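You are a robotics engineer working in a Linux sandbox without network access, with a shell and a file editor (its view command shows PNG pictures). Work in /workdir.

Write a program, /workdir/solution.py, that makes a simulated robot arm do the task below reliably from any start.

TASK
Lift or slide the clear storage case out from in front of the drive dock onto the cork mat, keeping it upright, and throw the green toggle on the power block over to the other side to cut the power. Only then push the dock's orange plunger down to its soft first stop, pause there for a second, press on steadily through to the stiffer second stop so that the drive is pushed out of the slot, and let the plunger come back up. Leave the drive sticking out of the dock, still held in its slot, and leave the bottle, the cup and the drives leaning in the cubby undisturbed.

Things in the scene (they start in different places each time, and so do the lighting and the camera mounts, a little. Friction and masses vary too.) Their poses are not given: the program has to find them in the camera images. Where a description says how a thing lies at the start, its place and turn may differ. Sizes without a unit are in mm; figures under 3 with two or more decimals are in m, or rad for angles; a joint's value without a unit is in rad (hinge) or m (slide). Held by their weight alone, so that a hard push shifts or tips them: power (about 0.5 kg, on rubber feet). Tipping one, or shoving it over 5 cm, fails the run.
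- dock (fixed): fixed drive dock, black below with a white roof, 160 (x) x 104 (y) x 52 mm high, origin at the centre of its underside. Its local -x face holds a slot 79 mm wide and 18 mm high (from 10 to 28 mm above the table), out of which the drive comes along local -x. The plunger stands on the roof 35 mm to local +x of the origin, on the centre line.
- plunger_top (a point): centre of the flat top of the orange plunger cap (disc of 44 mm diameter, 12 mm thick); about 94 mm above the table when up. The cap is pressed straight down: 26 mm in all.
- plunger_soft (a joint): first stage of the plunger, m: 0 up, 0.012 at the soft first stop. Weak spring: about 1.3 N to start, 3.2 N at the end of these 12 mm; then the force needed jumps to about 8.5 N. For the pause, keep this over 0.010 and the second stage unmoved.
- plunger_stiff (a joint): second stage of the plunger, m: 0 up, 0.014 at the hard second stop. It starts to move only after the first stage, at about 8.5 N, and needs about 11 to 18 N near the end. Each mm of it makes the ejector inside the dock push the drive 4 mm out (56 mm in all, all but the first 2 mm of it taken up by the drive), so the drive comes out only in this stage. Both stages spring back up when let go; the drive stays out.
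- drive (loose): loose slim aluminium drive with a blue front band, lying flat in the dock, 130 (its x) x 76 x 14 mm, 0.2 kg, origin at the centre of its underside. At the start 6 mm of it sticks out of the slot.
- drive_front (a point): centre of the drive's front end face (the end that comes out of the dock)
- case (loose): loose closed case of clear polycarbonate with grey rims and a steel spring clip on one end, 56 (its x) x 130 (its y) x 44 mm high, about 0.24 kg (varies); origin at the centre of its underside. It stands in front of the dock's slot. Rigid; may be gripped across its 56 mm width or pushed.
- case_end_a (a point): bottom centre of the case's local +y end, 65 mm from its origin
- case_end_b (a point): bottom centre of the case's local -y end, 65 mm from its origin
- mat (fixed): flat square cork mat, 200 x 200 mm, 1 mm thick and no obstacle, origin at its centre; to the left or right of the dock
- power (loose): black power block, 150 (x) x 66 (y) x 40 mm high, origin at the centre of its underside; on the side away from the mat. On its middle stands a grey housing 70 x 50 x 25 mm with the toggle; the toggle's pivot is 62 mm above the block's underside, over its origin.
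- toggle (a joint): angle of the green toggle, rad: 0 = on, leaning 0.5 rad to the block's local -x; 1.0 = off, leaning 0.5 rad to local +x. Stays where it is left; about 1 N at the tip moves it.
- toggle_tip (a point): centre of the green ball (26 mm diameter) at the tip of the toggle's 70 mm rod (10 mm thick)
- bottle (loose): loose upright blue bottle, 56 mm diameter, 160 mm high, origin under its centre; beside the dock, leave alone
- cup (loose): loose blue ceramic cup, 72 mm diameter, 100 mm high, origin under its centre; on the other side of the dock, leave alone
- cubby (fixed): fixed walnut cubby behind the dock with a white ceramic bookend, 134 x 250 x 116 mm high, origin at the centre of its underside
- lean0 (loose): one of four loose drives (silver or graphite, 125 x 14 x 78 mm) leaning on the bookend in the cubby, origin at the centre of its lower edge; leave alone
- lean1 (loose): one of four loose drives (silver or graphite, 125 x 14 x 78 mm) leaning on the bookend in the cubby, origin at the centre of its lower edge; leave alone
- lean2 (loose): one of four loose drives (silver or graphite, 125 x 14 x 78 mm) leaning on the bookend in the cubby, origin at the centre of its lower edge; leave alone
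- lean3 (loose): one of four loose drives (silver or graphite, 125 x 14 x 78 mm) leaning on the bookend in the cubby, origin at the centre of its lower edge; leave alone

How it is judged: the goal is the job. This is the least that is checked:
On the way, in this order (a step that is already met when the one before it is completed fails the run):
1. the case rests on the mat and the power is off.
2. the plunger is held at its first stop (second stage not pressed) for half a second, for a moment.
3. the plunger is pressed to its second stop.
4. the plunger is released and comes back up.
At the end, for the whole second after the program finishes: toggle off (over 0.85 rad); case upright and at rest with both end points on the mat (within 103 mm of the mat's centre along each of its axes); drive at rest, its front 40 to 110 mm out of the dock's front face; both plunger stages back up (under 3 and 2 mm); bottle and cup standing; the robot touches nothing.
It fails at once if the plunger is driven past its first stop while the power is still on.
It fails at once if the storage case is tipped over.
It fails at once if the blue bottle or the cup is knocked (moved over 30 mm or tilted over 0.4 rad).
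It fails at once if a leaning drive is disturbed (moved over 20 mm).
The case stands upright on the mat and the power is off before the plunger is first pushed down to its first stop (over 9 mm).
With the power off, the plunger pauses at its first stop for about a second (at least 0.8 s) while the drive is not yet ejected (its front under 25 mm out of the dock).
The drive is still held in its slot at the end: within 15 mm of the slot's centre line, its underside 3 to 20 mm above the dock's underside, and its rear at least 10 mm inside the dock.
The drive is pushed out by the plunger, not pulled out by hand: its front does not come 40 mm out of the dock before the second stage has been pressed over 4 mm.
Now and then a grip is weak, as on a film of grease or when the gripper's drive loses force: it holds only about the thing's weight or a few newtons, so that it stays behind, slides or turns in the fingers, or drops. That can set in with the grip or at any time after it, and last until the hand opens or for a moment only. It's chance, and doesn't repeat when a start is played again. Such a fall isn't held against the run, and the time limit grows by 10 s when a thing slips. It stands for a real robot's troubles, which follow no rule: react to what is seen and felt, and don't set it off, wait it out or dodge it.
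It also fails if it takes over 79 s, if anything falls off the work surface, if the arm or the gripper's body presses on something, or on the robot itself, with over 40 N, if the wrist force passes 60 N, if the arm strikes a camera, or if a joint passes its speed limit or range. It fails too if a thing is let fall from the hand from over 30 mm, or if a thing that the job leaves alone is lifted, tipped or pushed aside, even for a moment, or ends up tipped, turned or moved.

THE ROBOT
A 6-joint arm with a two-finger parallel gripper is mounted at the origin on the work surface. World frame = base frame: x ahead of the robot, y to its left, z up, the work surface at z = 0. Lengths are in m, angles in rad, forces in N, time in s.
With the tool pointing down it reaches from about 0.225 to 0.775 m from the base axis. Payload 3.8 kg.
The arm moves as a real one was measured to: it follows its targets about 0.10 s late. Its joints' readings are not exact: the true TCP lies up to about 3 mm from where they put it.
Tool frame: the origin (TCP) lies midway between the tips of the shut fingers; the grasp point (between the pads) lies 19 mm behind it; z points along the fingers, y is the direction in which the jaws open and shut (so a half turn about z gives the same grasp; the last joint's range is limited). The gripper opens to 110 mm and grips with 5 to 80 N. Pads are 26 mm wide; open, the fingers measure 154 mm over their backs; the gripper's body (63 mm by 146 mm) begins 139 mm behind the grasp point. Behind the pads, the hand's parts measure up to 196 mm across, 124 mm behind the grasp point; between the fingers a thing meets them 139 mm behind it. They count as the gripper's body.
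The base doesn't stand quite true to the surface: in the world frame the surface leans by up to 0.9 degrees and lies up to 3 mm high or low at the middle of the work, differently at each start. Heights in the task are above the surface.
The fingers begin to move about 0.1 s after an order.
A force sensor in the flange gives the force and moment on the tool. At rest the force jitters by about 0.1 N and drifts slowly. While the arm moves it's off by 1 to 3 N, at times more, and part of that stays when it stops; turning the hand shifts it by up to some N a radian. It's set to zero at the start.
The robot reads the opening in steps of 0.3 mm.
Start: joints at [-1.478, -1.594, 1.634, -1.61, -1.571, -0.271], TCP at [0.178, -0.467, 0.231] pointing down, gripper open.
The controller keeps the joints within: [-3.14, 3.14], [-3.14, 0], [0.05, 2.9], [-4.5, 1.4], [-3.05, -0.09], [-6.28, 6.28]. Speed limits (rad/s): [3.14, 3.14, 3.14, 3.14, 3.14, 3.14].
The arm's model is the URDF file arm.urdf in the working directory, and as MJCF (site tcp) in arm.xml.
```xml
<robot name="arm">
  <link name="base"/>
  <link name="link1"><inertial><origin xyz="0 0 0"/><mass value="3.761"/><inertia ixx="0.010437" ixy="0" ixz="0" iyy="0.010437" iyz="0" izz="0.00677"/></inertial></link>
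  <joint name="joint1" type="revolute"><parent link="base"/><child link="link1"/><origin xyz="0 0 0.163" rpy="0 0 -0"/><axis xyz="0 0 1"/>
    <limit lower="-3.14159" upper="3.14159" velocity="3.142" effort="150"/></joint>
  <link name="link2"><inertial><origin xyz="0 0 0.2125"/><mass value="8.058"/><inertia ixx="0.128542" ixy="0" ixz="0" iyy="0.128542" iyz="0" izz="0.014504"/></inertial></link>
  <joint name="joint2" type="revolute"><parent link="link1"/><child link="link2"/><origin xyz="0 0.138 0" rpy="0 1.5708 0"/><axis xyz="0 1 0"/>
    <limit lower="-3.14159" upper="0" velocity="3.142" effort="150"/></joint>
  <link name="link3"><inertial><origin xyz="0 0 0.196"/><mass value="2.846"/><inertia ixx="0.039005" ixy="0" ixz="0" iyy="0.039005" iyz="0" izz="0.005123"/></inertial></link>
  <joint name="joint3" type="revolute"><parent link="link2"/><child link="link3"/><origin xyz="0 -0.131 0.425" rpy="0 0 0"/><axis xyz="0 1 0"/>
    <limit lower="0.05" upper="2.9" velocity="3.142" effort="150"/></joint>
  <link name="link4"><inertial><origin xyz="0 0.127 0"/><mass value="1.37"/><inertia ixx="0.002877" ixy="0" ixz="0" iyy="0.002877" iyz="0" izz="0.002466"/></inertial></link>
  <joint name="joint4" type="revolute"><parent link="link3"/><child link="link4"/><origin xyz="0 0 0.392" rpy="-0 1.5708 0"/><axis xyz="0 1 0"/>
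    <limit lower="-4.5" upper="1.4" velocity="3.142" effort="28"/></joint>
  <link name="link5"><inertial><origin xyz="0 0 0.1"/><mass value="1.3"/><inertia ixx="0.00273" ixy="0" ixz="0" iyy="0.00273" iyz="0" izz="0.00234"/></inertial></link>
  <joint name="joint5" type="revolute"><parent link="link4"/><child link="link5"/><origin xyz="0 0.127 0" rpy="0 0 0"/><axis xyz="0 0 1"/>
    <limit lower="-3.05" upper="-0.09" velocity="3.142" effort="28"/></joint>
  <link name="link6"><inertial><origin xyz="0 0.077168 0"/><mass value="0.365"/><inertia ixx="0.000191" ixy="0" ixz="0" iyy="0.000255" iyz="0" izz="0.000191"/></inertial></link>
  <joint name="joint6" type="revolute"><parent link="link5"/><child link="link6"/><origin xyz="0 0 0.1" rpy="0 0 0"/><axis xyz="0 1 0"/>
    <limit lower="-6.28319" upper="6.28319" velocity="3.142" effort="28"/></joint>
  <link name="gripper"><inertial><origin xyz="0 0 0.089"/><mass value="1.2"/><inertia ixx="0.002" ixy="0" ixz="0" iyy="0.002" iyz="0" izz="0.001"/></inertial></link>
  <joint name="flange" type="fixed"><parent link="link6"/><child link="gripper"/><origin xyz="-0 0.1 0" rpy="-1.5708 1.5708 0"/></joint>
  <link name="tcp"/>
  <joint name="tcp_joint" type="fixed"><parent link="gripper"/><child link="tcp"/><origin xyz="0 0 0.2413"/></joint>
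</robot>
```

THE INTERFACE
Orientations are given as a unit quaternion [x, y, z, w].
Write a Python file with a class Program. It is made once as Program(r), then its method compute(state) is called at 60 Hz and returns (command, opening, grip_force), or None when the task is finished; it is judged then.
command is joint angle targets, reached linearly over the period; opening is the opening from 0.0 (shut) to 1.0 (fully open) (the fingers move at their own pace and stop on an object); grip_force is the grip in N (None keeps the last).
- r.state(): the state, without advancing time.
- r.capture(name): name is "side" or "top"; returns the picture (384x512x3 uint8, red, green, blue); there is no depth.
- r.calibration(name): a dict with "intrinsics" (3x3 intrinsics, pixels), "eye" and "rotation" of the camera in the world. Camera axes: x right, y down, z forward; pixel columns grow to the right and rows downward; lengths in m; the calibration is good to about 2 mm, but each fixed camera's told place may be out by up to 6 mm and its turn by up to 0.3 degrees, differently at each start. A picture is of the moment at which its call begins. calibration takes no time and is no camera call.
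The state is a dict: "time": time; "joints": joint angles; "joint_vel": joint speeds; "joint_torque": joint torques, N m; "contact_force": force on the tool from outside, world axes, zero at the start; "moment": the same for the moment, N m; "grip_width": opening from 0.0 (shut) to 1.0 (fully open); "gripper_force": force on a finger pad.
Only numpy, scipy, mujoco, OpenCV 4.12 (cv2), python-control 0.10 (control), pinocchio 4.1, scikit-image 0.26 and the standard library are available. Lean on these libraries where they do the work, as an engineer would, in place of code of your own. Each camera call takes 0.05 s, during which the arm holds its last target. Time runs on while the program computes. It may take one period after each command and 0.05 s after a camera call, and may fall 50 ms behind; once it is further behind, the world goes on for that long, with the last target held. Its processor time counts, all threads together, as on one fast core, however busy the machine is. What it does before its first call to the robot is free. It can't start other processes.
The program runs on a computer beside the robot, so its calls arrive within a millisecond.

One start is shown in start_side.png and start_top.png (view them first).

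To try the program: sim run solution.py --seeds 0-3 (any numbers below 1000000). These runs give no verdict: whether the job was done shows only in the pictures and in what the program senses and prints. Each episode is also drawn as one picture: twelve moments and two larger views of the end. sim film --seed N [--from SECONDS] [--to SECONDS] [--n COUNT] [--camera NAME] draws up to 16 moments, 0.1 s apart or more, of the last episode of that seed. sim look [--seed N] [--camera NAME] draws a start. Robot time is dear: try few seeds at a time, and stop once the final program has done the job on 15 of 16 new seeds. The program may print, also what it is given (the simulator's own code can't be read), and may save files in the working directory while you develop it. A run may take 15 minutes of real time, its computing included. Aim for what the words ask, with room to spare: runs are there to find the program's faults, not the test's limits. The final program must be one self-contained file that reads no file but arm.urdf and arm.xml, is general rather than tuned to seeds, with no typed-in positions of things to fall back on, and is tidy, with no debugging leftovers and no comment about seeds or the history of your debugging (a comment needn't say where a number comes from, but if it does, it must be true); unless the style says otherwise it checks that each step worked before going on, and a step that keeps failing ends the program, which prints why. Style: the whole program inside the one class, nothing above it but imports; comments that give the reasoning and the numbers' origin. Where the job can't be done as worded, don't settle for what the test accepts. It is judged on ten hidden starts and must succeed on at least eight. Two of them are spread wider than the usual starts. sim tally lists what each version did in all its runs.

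View /workdir/start_side.png

View /workdir/start_top.png

```bash
cd /workdir; ls -la; cat arm.xml; sim --help; nproc
```

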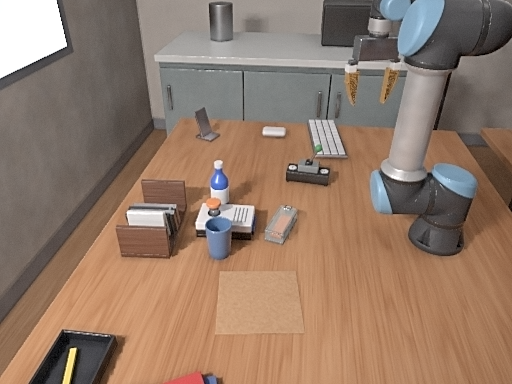

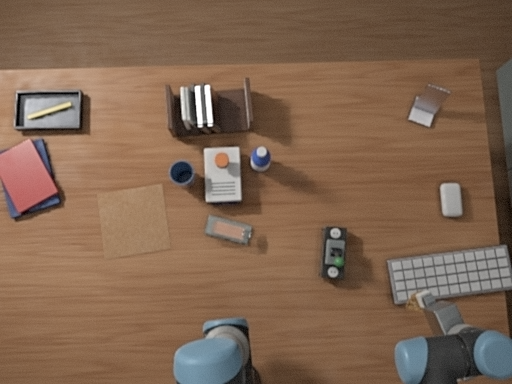

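```text
total 544
drwxr-xr-x  3 agent agent   4096 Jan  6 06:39 .
drwxr-xr-x 23 root  root    4096 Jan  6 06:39 ..
-rw-r--r--  1 agent agent   2853 Jan  1  1970 arm.urdf
-rw-r--r--  1 agent agent   1907 Jan  1  1970 arm.xml
drwxr-xr-x  2 agent agent   4096 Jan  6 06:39 pics
-rw-r--r--  1 agent agent 264614 Jan  1  1970 start_side.png
-rw-r--r--  1 agent agent 269145 Jan  1  1970 start_top.png
<mujoco model="arm">
  <compiler angle="radian" eulerseq="XYZ"/>
  <worldbody>
    <body name="link1" pos="0 0 0.163" euler="0 0 -0">
      <joint name="joint1" axis="0 0 1" range="-3.14159 3.14159" armature="2.93"/>
      <inertial pos="0 0 0" mass="3.761" fullinertia="0.010437 0.010437 0.00677 0 0 0"/>
      <body name="link2" pos="0 0.138 0" euler="0 1.5708 0">
        <joint name="joint2" axis="0 1 0" range="-3.14159 0" armature="2.94"/>
        <inertial pos="0 0 0.2125" mass="8.058" fullinertia="0.128542 0.128542 0.014504 0 0 0"/>
        <body name="link3" pos="0 -0.131 0.425" euler="0 0 0">
          <joint name="joint3" axis="0 1 0" range="0.05 2.9" armature="2.6"/>
          <inertial pos="0 0 0.196" mass="2.846" fullinertia="0.039005 0.039005 0.005123 0 0 0"/>
          <body name="link4" pos="0 0 0.392" euler="-0 1.5708 0">
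            <joint name="joint4" axis="0 1 0" range="-4.5 1.4" armature="0.307"/>
            <inertial pos="0 0.127 0" mass="1.37" fullinertia="0.002877 0.002877 0.002466 0 0 0"/>
            <body name="link5" pos="0 0.127 0" euler="0 0 0">
              <joint name="joint5" axis="0 0 1" range="-3.05 -0.09" armature="0.302"/>
              <inertial pos="0 0 0.1" mass="1.3" fullinertia="0.00273 0.00273 0.00234 0 0 0"/>
              <body name="link6" pos="0 0 0.1" euler="0 0 0">
                <joint name="joint6" axis="0 1 0" range="-6.28319 6.28319" armature="0.292"/>
                <inertial pos="0 0.077168 0" mass="0.365" fullinertia="0.000191 0.000255 0.000191 0 0 0"/>
                <body name="gripper" pos="-0 0.1 0" euler="-1.5708 1.5708 0">
                  <inertial pos="0 0 0.089" mass="1.2" diaginertia="0.002 0.002 0.001"/>
                  <site name="tcp" pos="0 0 0.2413"/>
                </body>
              </body>
            </body>
          </body>
        </body>
      </body>
    </body>
  </worldbody>
</mujoco>usage: sim [-h] {run,look,film,tally} ...

positional arguments:
  {run,look,film,tally}

options:
  -h, --help            show this help message and exit
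4
```

```bash
cd /workdir; sim run --help; sim look --help; sim film --help; sim tally; ls pics; sim look --seed 1; python3 -c "import matplotlib; print(matplotlib.__version__)"; python3 --version
```

```bash
cd /workdir; python3 -c "
import cv2
a=cv2.imread('start_top.png');b=cv2.imread('start_side.png')
cv2.imwrite('/tmp/a.png',cv2.resize(a[60:300,80:380],None,fx=4,fy=4,interpolation=cv2.INTER_CUBIC))
cv2.imwrite('/tmp/b.png',cv2.resize(b[120:350,100:400],None,fx=4,fy=4,interpolation=cv2.INTER_CUBIC))
"
```

View /tmp/a.png

View /tmp/b.png

```text
usage: sim run [-h] [--seeds SEEDS] [--film] program

positional arguments:
  program

options:
  -h, --help     show this help message and exit
  --seeds SEEDS
  --film
usage: sim look [-h] [--seed SEED] [--camera CAMERA]

options:
  -h, --help       show this help message and exit
  --seed SEED
  --camera CAMERA
usage: sim film [-h] [--seed SEED] [--from START] [--to STOP] [--n N]
                [--camera CAMERA]

options:
  -h, --help       show this help message and exit
  --seed SEED
  --from START
  --to STOP
  --n N
  --camera CAMERA
no runs yet
picture: /workdir/pics/look_1.png
3.11.2
Python 3.13.15
```

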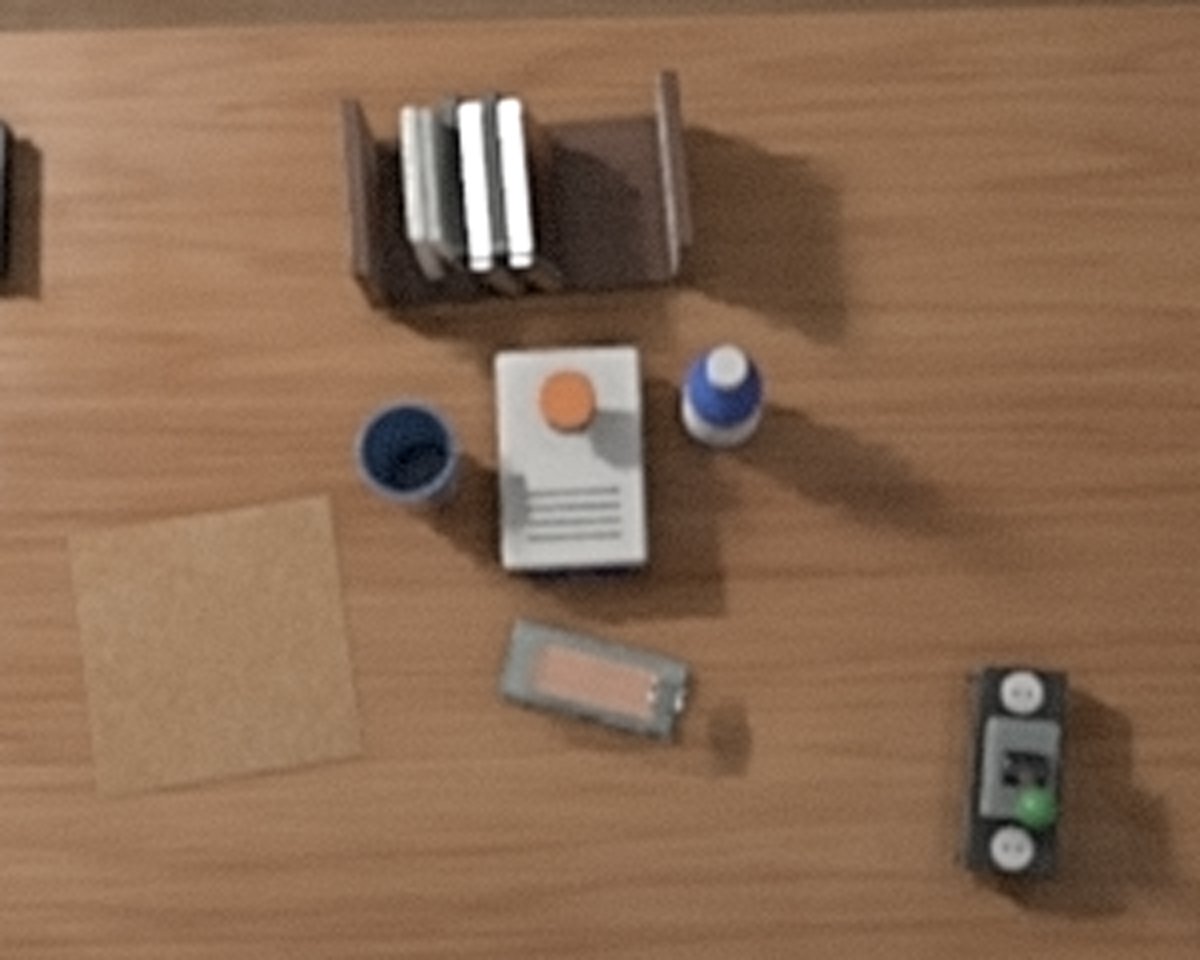

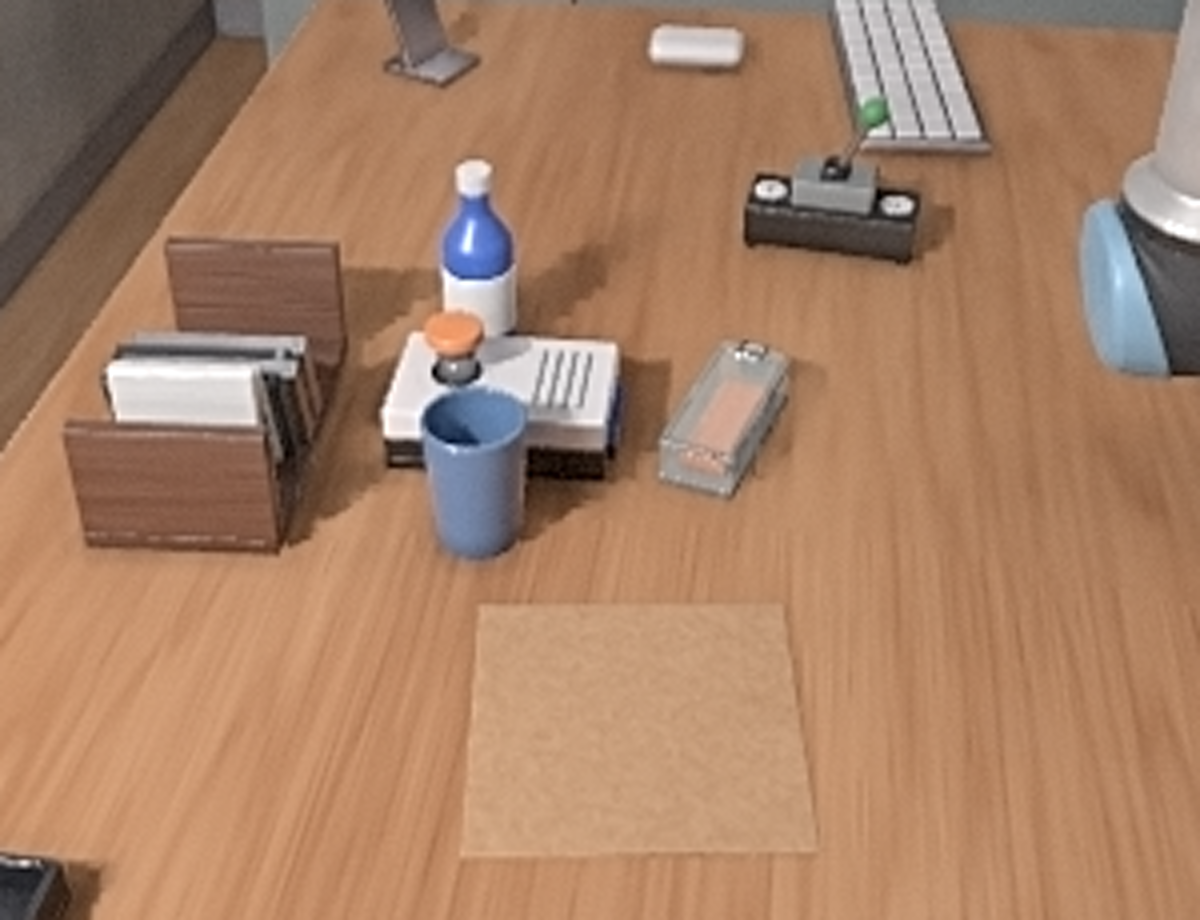

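```bash
cd /workdir; for s in 2 3 4 5 6 7 8 9 10 11 12; do sim look --seed $s; done; python3 -c "
import cv2
print(cv2.imread('pics/look_1.png').shape)"
```

View /workdir/pics/look_1.png

```text
picture: /workdir/pics/look_2.png
picture: /workdir/pics/look_3.png
picture: /workdir/pics/look_4.png
picture: /workdir/pics/look_5.png
picture: /workdir/pics/look_6.png
picture: /workdir/pics/look_7.png
picture: /workdir/pics/look_8.png
picture: /workdir/pics/look_9.png
picture: /workdir/pics/look_10.png
picture: /workdir/pics/look_11.png
picture: /workdir/pics/look_12.png
(384, 512, 3)
```

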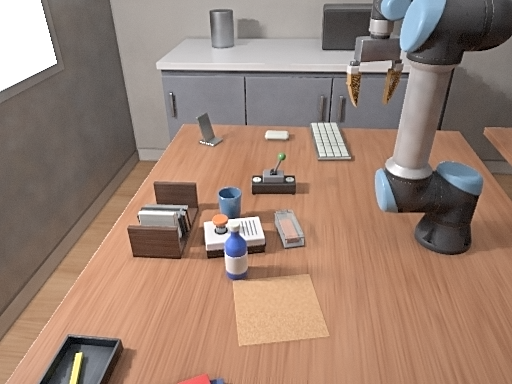

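```bash
cd /workdir; mkdir -p looks; for s in $(seq 1 36); do sim look --seed $s --camera side >/dev/null; cp pics/look_$s.png looks/side_$s.png;  sim look --seed $s --camera top > /tmp/o; cp $(cut -d' ' -f2 /tmp/o) looks/top_$s.png; done; cat /tmp/o; python3 -c "
import cv2,numpy as np
for c in ['top','side']:
  im=[cv2.imread(f'looks/{c}_{s}.png') for s in range(1,13)]
  cv2.imwrite(f'/tmp/{c}.png',np.vstack([np.hstack(im[i*4:i*4+4]) for i in range(3)]))
"
```

View /tmp/top.png

View /tmp/side.png

```text
picture: /workdir/pics/look_84.png
```

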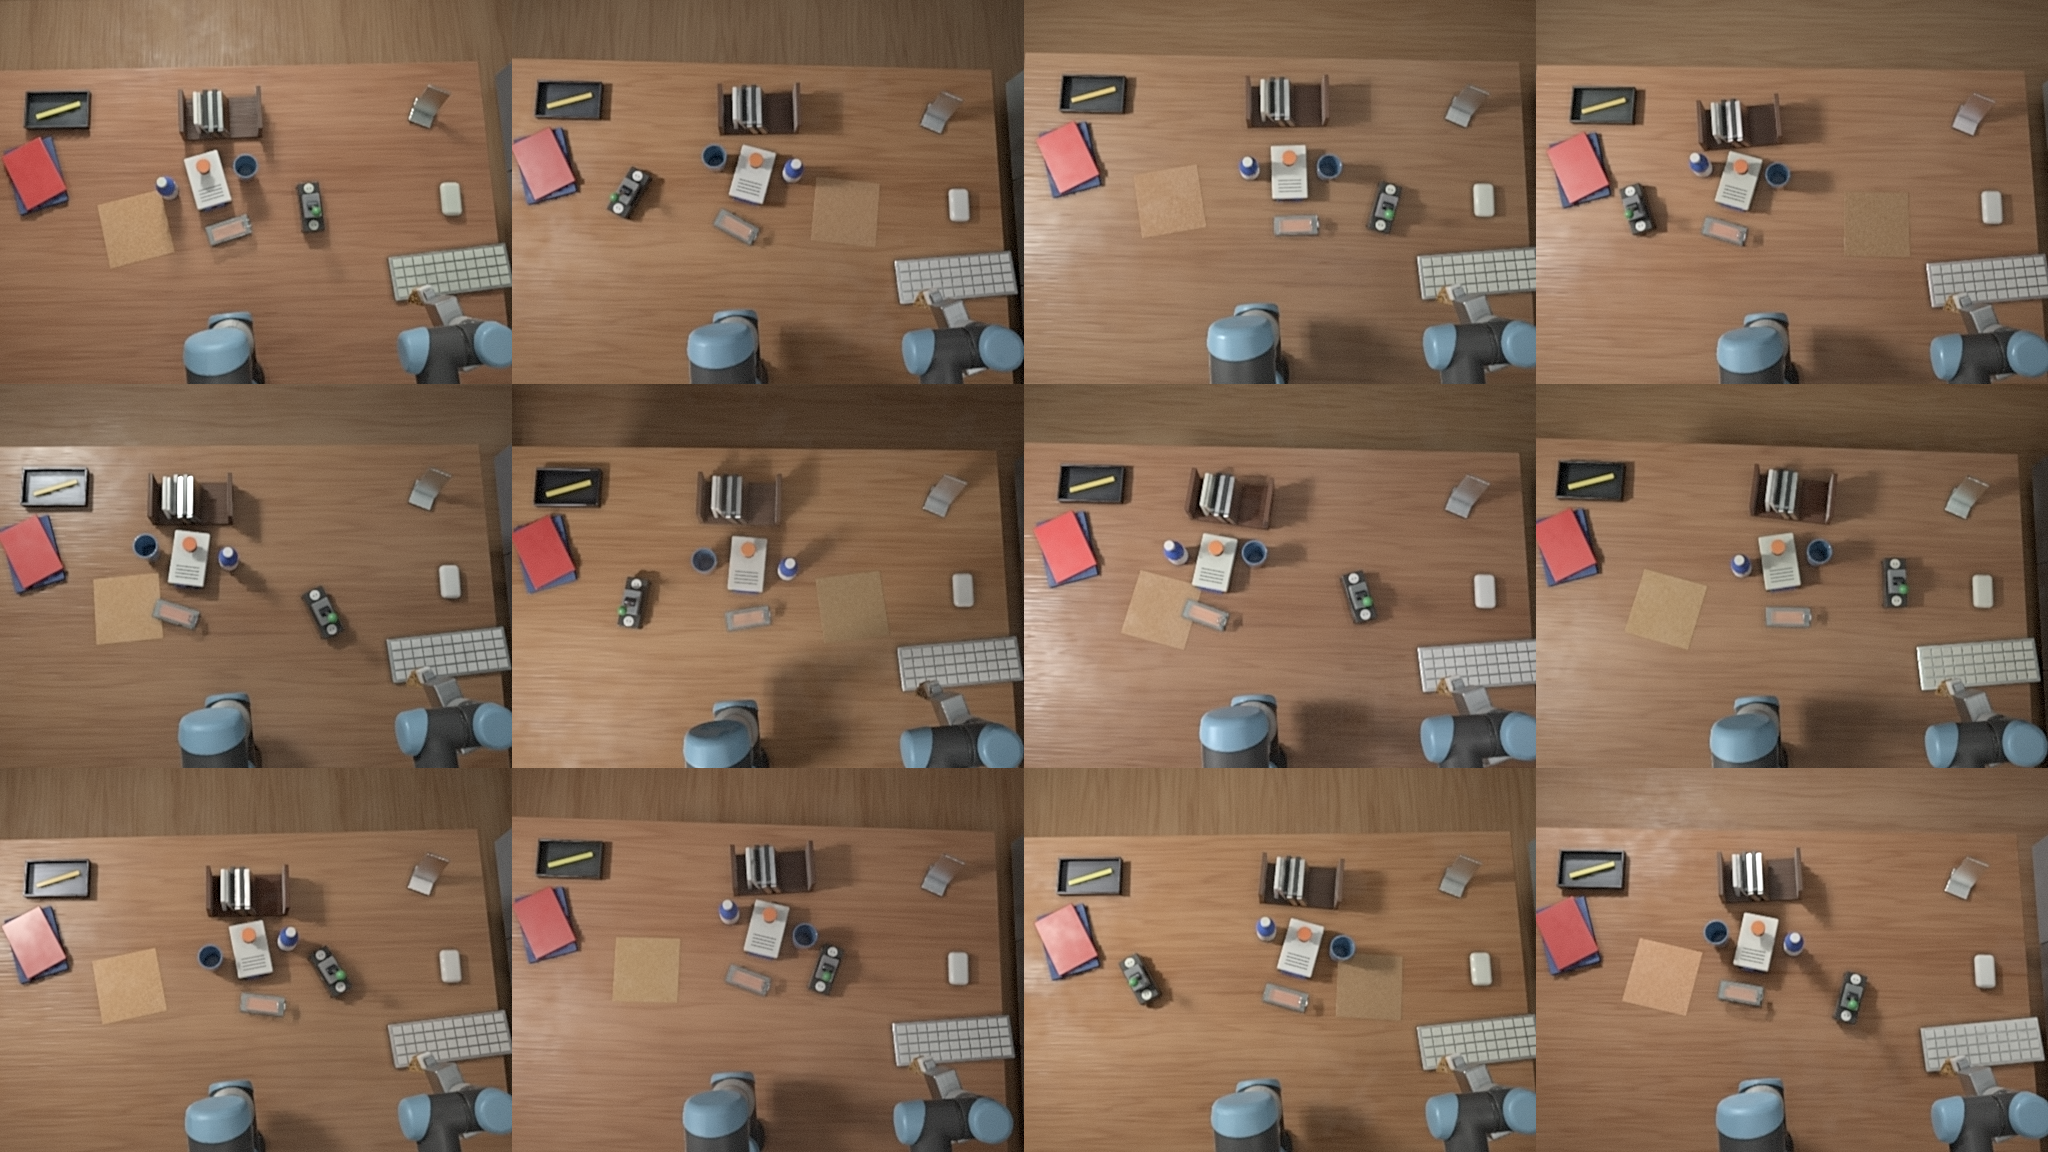

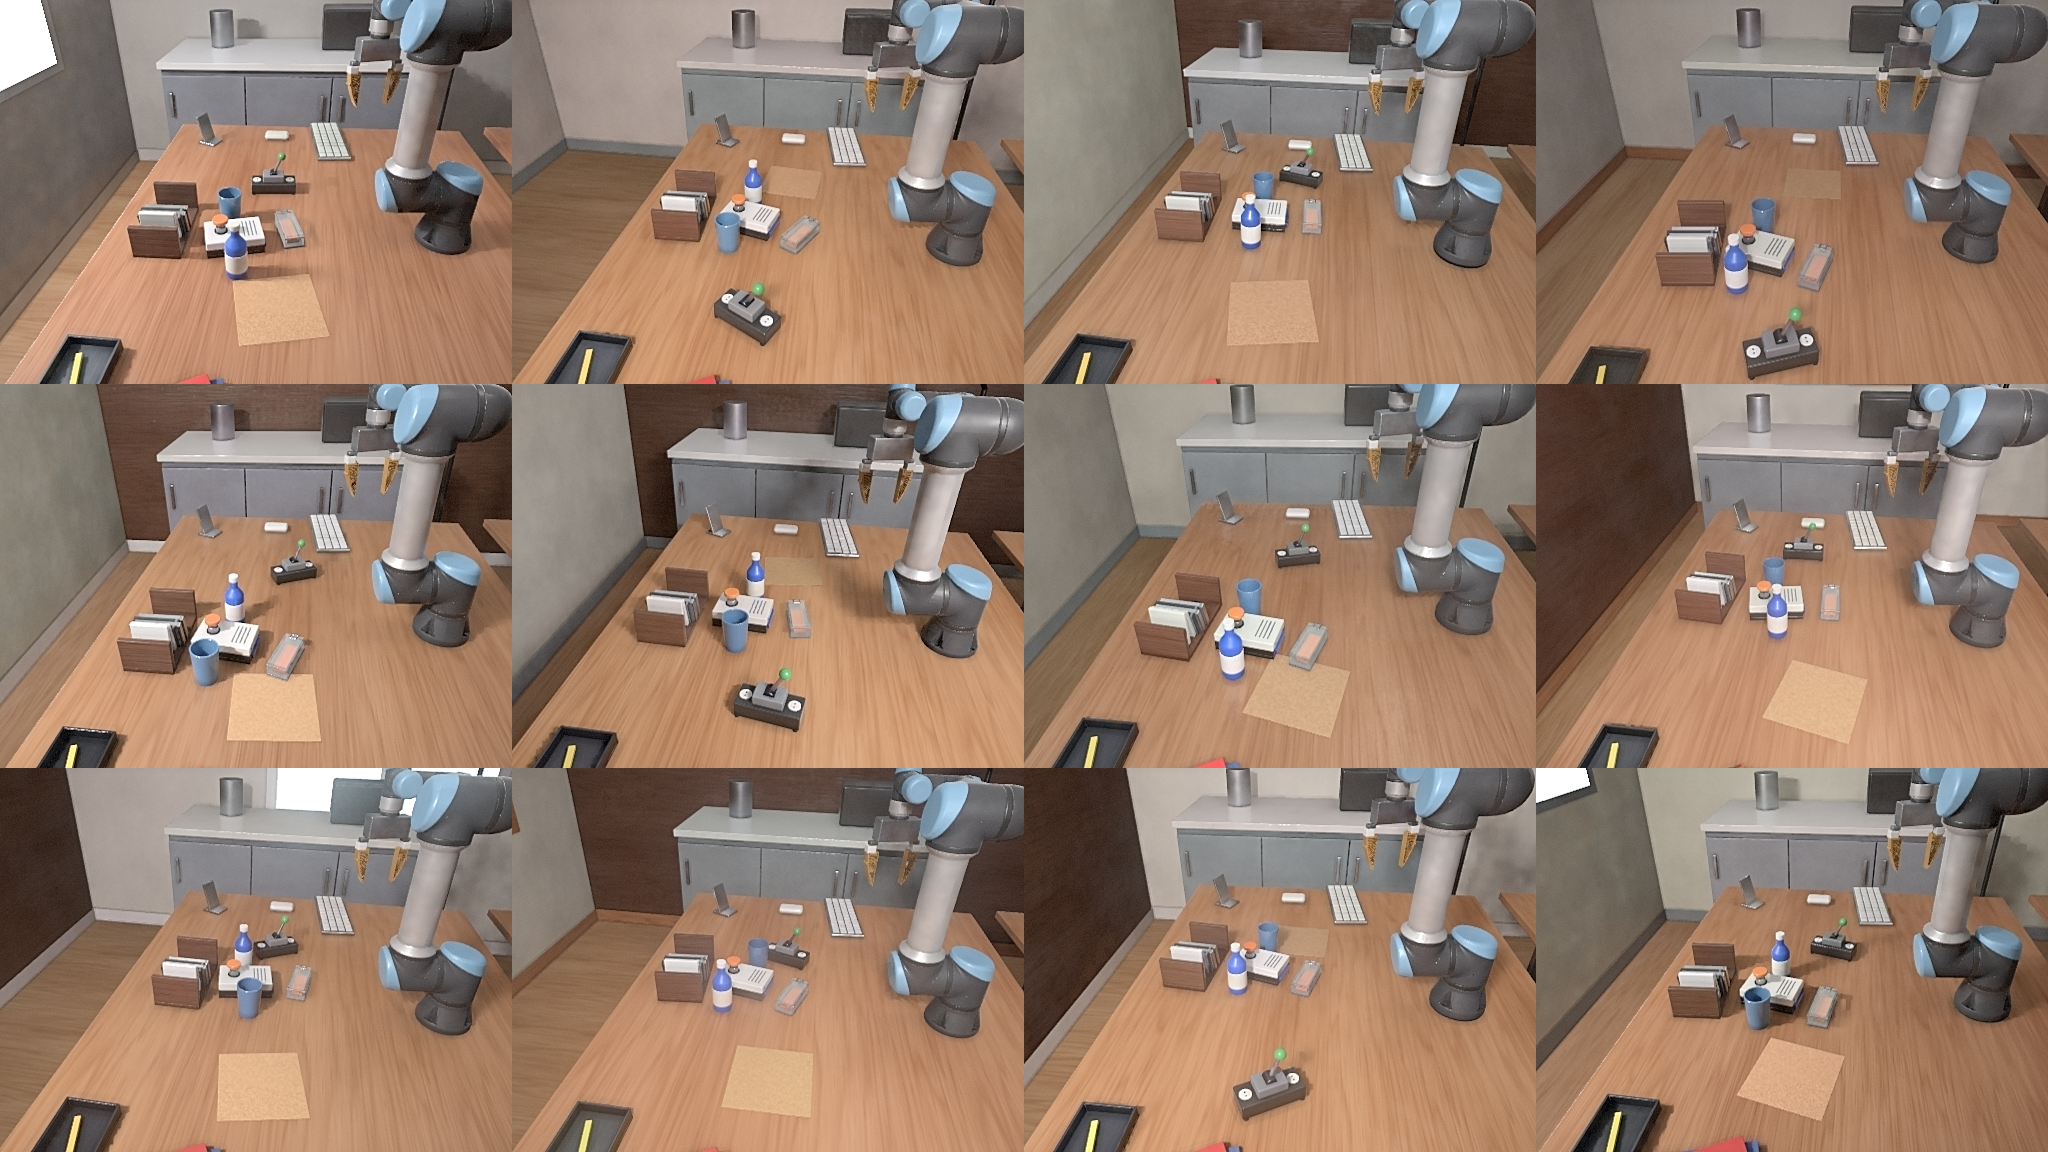

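```bash
cd /workdir; mkdir -p data; cat > grab.py <<'E'
import numpy as np, pickle, glob, os
class Program:
    def __init__(s, r):
        d={'cal':{c:r.calibration(c) for c in('top','side')},'state':r.state()}
        d['top']=[r.capture('top') for _ in range(4)]
        d['side']=[r.capture('side') for _ in range(4)]
        tag='%d'%int(abs(d['cal']['top']['eye'][0])*1e8)
        pickle.dump(d,open(f'data/{tag}.pkl','wb'))
        print(tag,d['cal'],d['state'])
    def compute(s,st): return None
E
time sim run grab.py --seeds 1-12 > /tmp/grab.log; head -60 /tmp/grab.log; ls data
rm looks/*; for s in $(seq 13 72); do for c in side top; do sim look --seed $s --camera $c > /tmp/o; mv $(cut -d' ' -f2 /tmp/o) looks/${c}_$s.png; done; done; rm pics/look*
```

```text
seed 1: ran (1.7 s)
  peaks (forces smoothed over 0.04 s; joint_speed as a share of its limit): {'wrist_N': 0.03, 'joint_speed': 0.0}
  printed:
    31454098 {'top': {'intrinsics': array([[491.10103892,   0.        , 247.63272323],
           [  0.        , 491.10103892, 187.06145782],
           [  0.        ,   0.        ,   1.        ]]), 'eye': array([ 0.31454099, -0.0280015 ,  1.50575578]), 'rotation': array([-0.69750834,  0.71179344, -0.05760146,  0.05928141])}, 'side': {'intrinsics': array([[416.06020848,   0.        , 251.36029995],
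           [  0.        , 416.06020848, 193.79622521],
           [  0.        ,   0.        ,   1.        ]]), 'eye': array([0.42068147, 1.00780705, 0.74166096]), 'rotation': array([-0.05127836,  0.87148943, -0.4866621 ,  0.03219779])}} {'time': 0.0, 'joints': array([-1.478304, -1.594296,  1.6338  , -1.610304, -1.5708  , -0.271296]), 'joint_vel': array([-5.00923263e-04,  3.74214764e-04, -1.60629991e-03, -9.41430977e-05,
            2.04633299e-03,  1.61181126e-03]), 'joint_torque': array([ 2.96127685e-01, -2.33234134e+01, -2.45661908e+01, -2.81631834e+00,
            4.40174681e-02,  3.20429252e-03]), 'contact_force': array([0., 0., 0.]), 'moment': array([0.00457743, 0.00305144, 0.00172483]), 'gripper_force': 0.0, 'grip_width': 1.0012036199095022}
seed 2: ran (1.7 s)
  peaks (forces smoothed over 0.04 s; joint_speed as a share of its limit): {'wrist_N': 0.02, 'joint_speed': 0.0}
  printed:
    30329900 {'top': {'intrinsics': array([[491.10103892,   0.        , 247.63272323],
           [  0.        , 491.10103892, 187.06145782],
           [  0.        ,   0.        ,   1.        ]]), 'eye': array([ 0.30329901, -0.02797407,  1.5071074 ]), 'rotation': array([ 0.70974531, -0.69883295,  0.06666337, -0.0587375 ])}, 'side': {'intrinsics': array([[416.06020848,   0.        , 251.36029995],
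           [  0.        , 416.06020848, 193.79622521],
           [  0.        ,   0.        ,   1.        ]]), 'eye': array([0.40572489, 1.00314104, 0.77265651]), 'rotation': array([-0.06678747,  0.87429519, -0.47933809,  0.03717988])}} {'time': 0.0, 'joints': array([-1.478292, -1.594296,  1.6338  , -1.610304, -1.5708  , -0.271296]), 'joint_vel': array([-0.00030957, -0.00077123,  0.00140268,  0.000348  ,  0.00181167,
           -0.00167525]), 'joint_torque': array([-2.42644009e-01, -2.29073680e+01, -2.46024650e+01, -2.84244821e+00,
           -1.51027414e-03, -2.52190931e-03]), 'contact_force': array([0., 0., 0.]), 'moment': array([-7.02687664e-05,  6.65000786e-04,  5.01472738e-04]), 'gripper_force': 0.0, 'grip_width': 1.0012036199095022}
seed 3: ran (1.7 s)
  peaks (forces smoothed over 0.04 s; joint_speed as a share of its limit): {'wrist_N': 0.03, 'joint_speed': 0.0}
  printed:
    29788007 {'top': {'intrinsics': array([[491.10103892,   0.        , 247.63272323],
           [  0.        , 491.10103892, 187.06145782],
           [  0.        ,   0.        ,   1.        ]]), 'eye': array([ 0.29788007, -0.03558611,  1.50325155]), 'rotation': array([ 0.71262037, -0.69669948,  0.0545557 , -0.06169049])}, 'side': {'intrinsics': array([[416.06020848,   0.        , 251.36029995],
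           [  0.        , 416.06020848, 193.79622521],
           [  0.        ,   0.        ,   1.        ]]), 'eye': array([0.38062487, 1.0135841 , 0.72713129]), 'rotation': array([-0.05962479,  0.86278103, -0.50056928,  0.03852505])}} {'time': 0.0, 'joints': array([-1.478304, -1.594296,  1.6338  , -1.610304, -1.570788, -0.271296]), 'joint_vel': array([-0.0009598 ,  0.0008311 ,  0.000447  ,  0.00077858, -0.00024626,
           -0.00071848]), 'joint_torque': array([-3.97619443e-01, -2.32201211e+01, -2.45783029e+01, -2.81951631e+00,
           -3.04286619e-02, -5.03782752e-04]), 'contact_force': array([0., 0., 0.]), 'moment': array([-0.00360356,  0.00056442,  0.00274708]), 'gripper_force': 0.0, 'grip_width': 1.0012036199095022}
seed 4: ran (1.7 s)
  peaks (forces smoothed over 0.04 s; joint_speed as a share of its limit): {'wrist_N': 0.03, 'joint_speed': 0.0}
  printed:
    31020532 {'top': {'intrinsics': array([[491.10103892,   0.        , 247.63272323],
           [  0.        , 491.10103892, 187.06145782],
           [  0.        ,   0.        ,   1.        ]]), 'eye': array([ 0.31020532, -0.03834827,  1.51143476]), 'rotation': array([ 0.70842506, -0.70062403,  0.0570057 , -0.06332655])}, 'side': {'intrinsics': array([[416.06020848,   0.        , 251.36029995],
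           [  0.        , 416.06020848, 193.79622521],
           [  0.        ,   0.        ,   1.        ]]), 'eye': array([0.43378013, 0.98205833, 0.75690242]), 'rotation': array([-0.04917513,  0.87352251, -0.48393269,  0.01869181])}} {'time': 0.0, 'joints': array([-1.478304, -1.594296,  1.6338  , -1.610292, -1.5708  , -0.271296]), 'joint_vel': array([ 0.00010838,  0.00065744, -0.0007639 , -0.00024563, -0.00086763,
            0.00014831]), 'joint_torque': array([ 2.47310698e-01, -2.34230265e+01, -2.45624560e+01, -2.80980015e+00,
            2.80060403e-02, -1.84996211e-03]), 'contact_force': array([0., 0., 0.]), 'moment': array([ 0.00063924, -0.0011956 ,  0.00559481]), 'gripper_force': 0.0, 'grip_width': 1.0012036199095022}
seed 5: ran (1.7 s)
  peaks (forces smoothed over 0.04 s; joint_speed as a share of its limit): {'wrist_N': 0.03, 'joint_speed': 0.0}
  printed:
    30621662 {'top': {'intrinsics': array([[491.10103892,   0.        , 247.63272323],
           [  0.        , 491.10103892, 187.06145782],
           [  0.        ,   0.        ,   1.        ]]), 'eye': array([ 0.30621663, -0.03664758,  1.49322619]), 'rotation': array([-0.69895282,  0.71025817, -0.05969203,  0.05861024])}, 'side': {'intrinsics': array([[416.06020848,   0.        , 251.36029995],
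           [  0.        , 416.06020848, 193.79622521],
           [  0.        ,   0.        ,   1.        ]]), 'eye': array([0.39470894, 0.99418726, 0.75895833]), 'rotation': array([-0.05027126,  0.87092714, -0.48699368,  0.04237771])}} {'time': 0.0, 'joints': array([-1.478292, -1.594296,  1.6338  , -1.610304, -1.5708  , -0.271308]), 'joint_vel': array([ 0.00097885,  0.00189313, -0.00093633, -0.00108285,  0.00053261,
            0.00014085]), 'joint_torque': array([-2.26006966e-01, -2.27980491e+01, -2.46164087e+01, -2.84692234e+00,
            1.44933546e-03,  1.63165324e-03]), 'contact_force': array([0., 0., 0.]), 'moment': array([-0.00538439, -0.00189375, -0.00045936]), 'gripper_force': 0.0, 'grip_width': 1.0012036199095022}
seed 6: ran (1.7 s)
  peaks (forces smoothed over 0.04 s; joint_speed as a share of its limit): {'wrist_N': 0.03, 'joint_speed': 0.0}
  printed:
    34898953 {'top': {'intrinsics': array([[491.10103892,   0.        , 247.63272323],
           [  0.        , 491.10103892, 187.06145782],
           [  0.        ,   0.        ,   1.        ]]), 'eye': array([ 0.34898954, -0.04730335,  1.50092193]), 'rotation': array([ 0.70966012, -0.70067632,  0.05220525, -0.05205597])}, 'side': {'intrinsics': array([[416.06020848,   0.        , 251.36029995],
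           [  0.        , 416.06020848, 193.79622521],
           [  0.        ,   0.        ,   1.        ]]), 'eye': array([0.42000754, 0.99149035, 0.74634447]), 'rotation': array([-0.06431832,  0.86648023, -0.49469013,  0.01889004])}} {'time': 0.0, 'joints': array([-1.478304, -1.594296,  1.6338  , -1.610304, -1.5708  , -0.271296]), 'joint_vel': array([-9.25424086e-04,  1.57373944e-03,  5.02691823e-04, -1.23782837e-03,
           -8.83605186e-05,  7.15488429e-04]), 'joint_torque': array([ 1.91838530e-01, -2.31909016e+01, -2.45803743e+01, -2.82081200e+00,
            3.85821987e-02,  1.58954899e-03]), 'contact_force': array([0., 0., 0.]), 'moment': array([ 0.00066598, -0.00360332,  0.00248462]), 'gripper_force': 0.0, 'grip_width': 1.0012036199095022}
28219944.pkl
29400084.pkl
29788007.pkl
30069666.pkl
30329900.pkl
30621662.pkl
31020532.pkl
31454098.pkl
32142798.pkl
33562846.pkl
34810558.pkl
34898953.pkl

real	0m7.857s
user	0m0.025s
sys	0m0.000s
```

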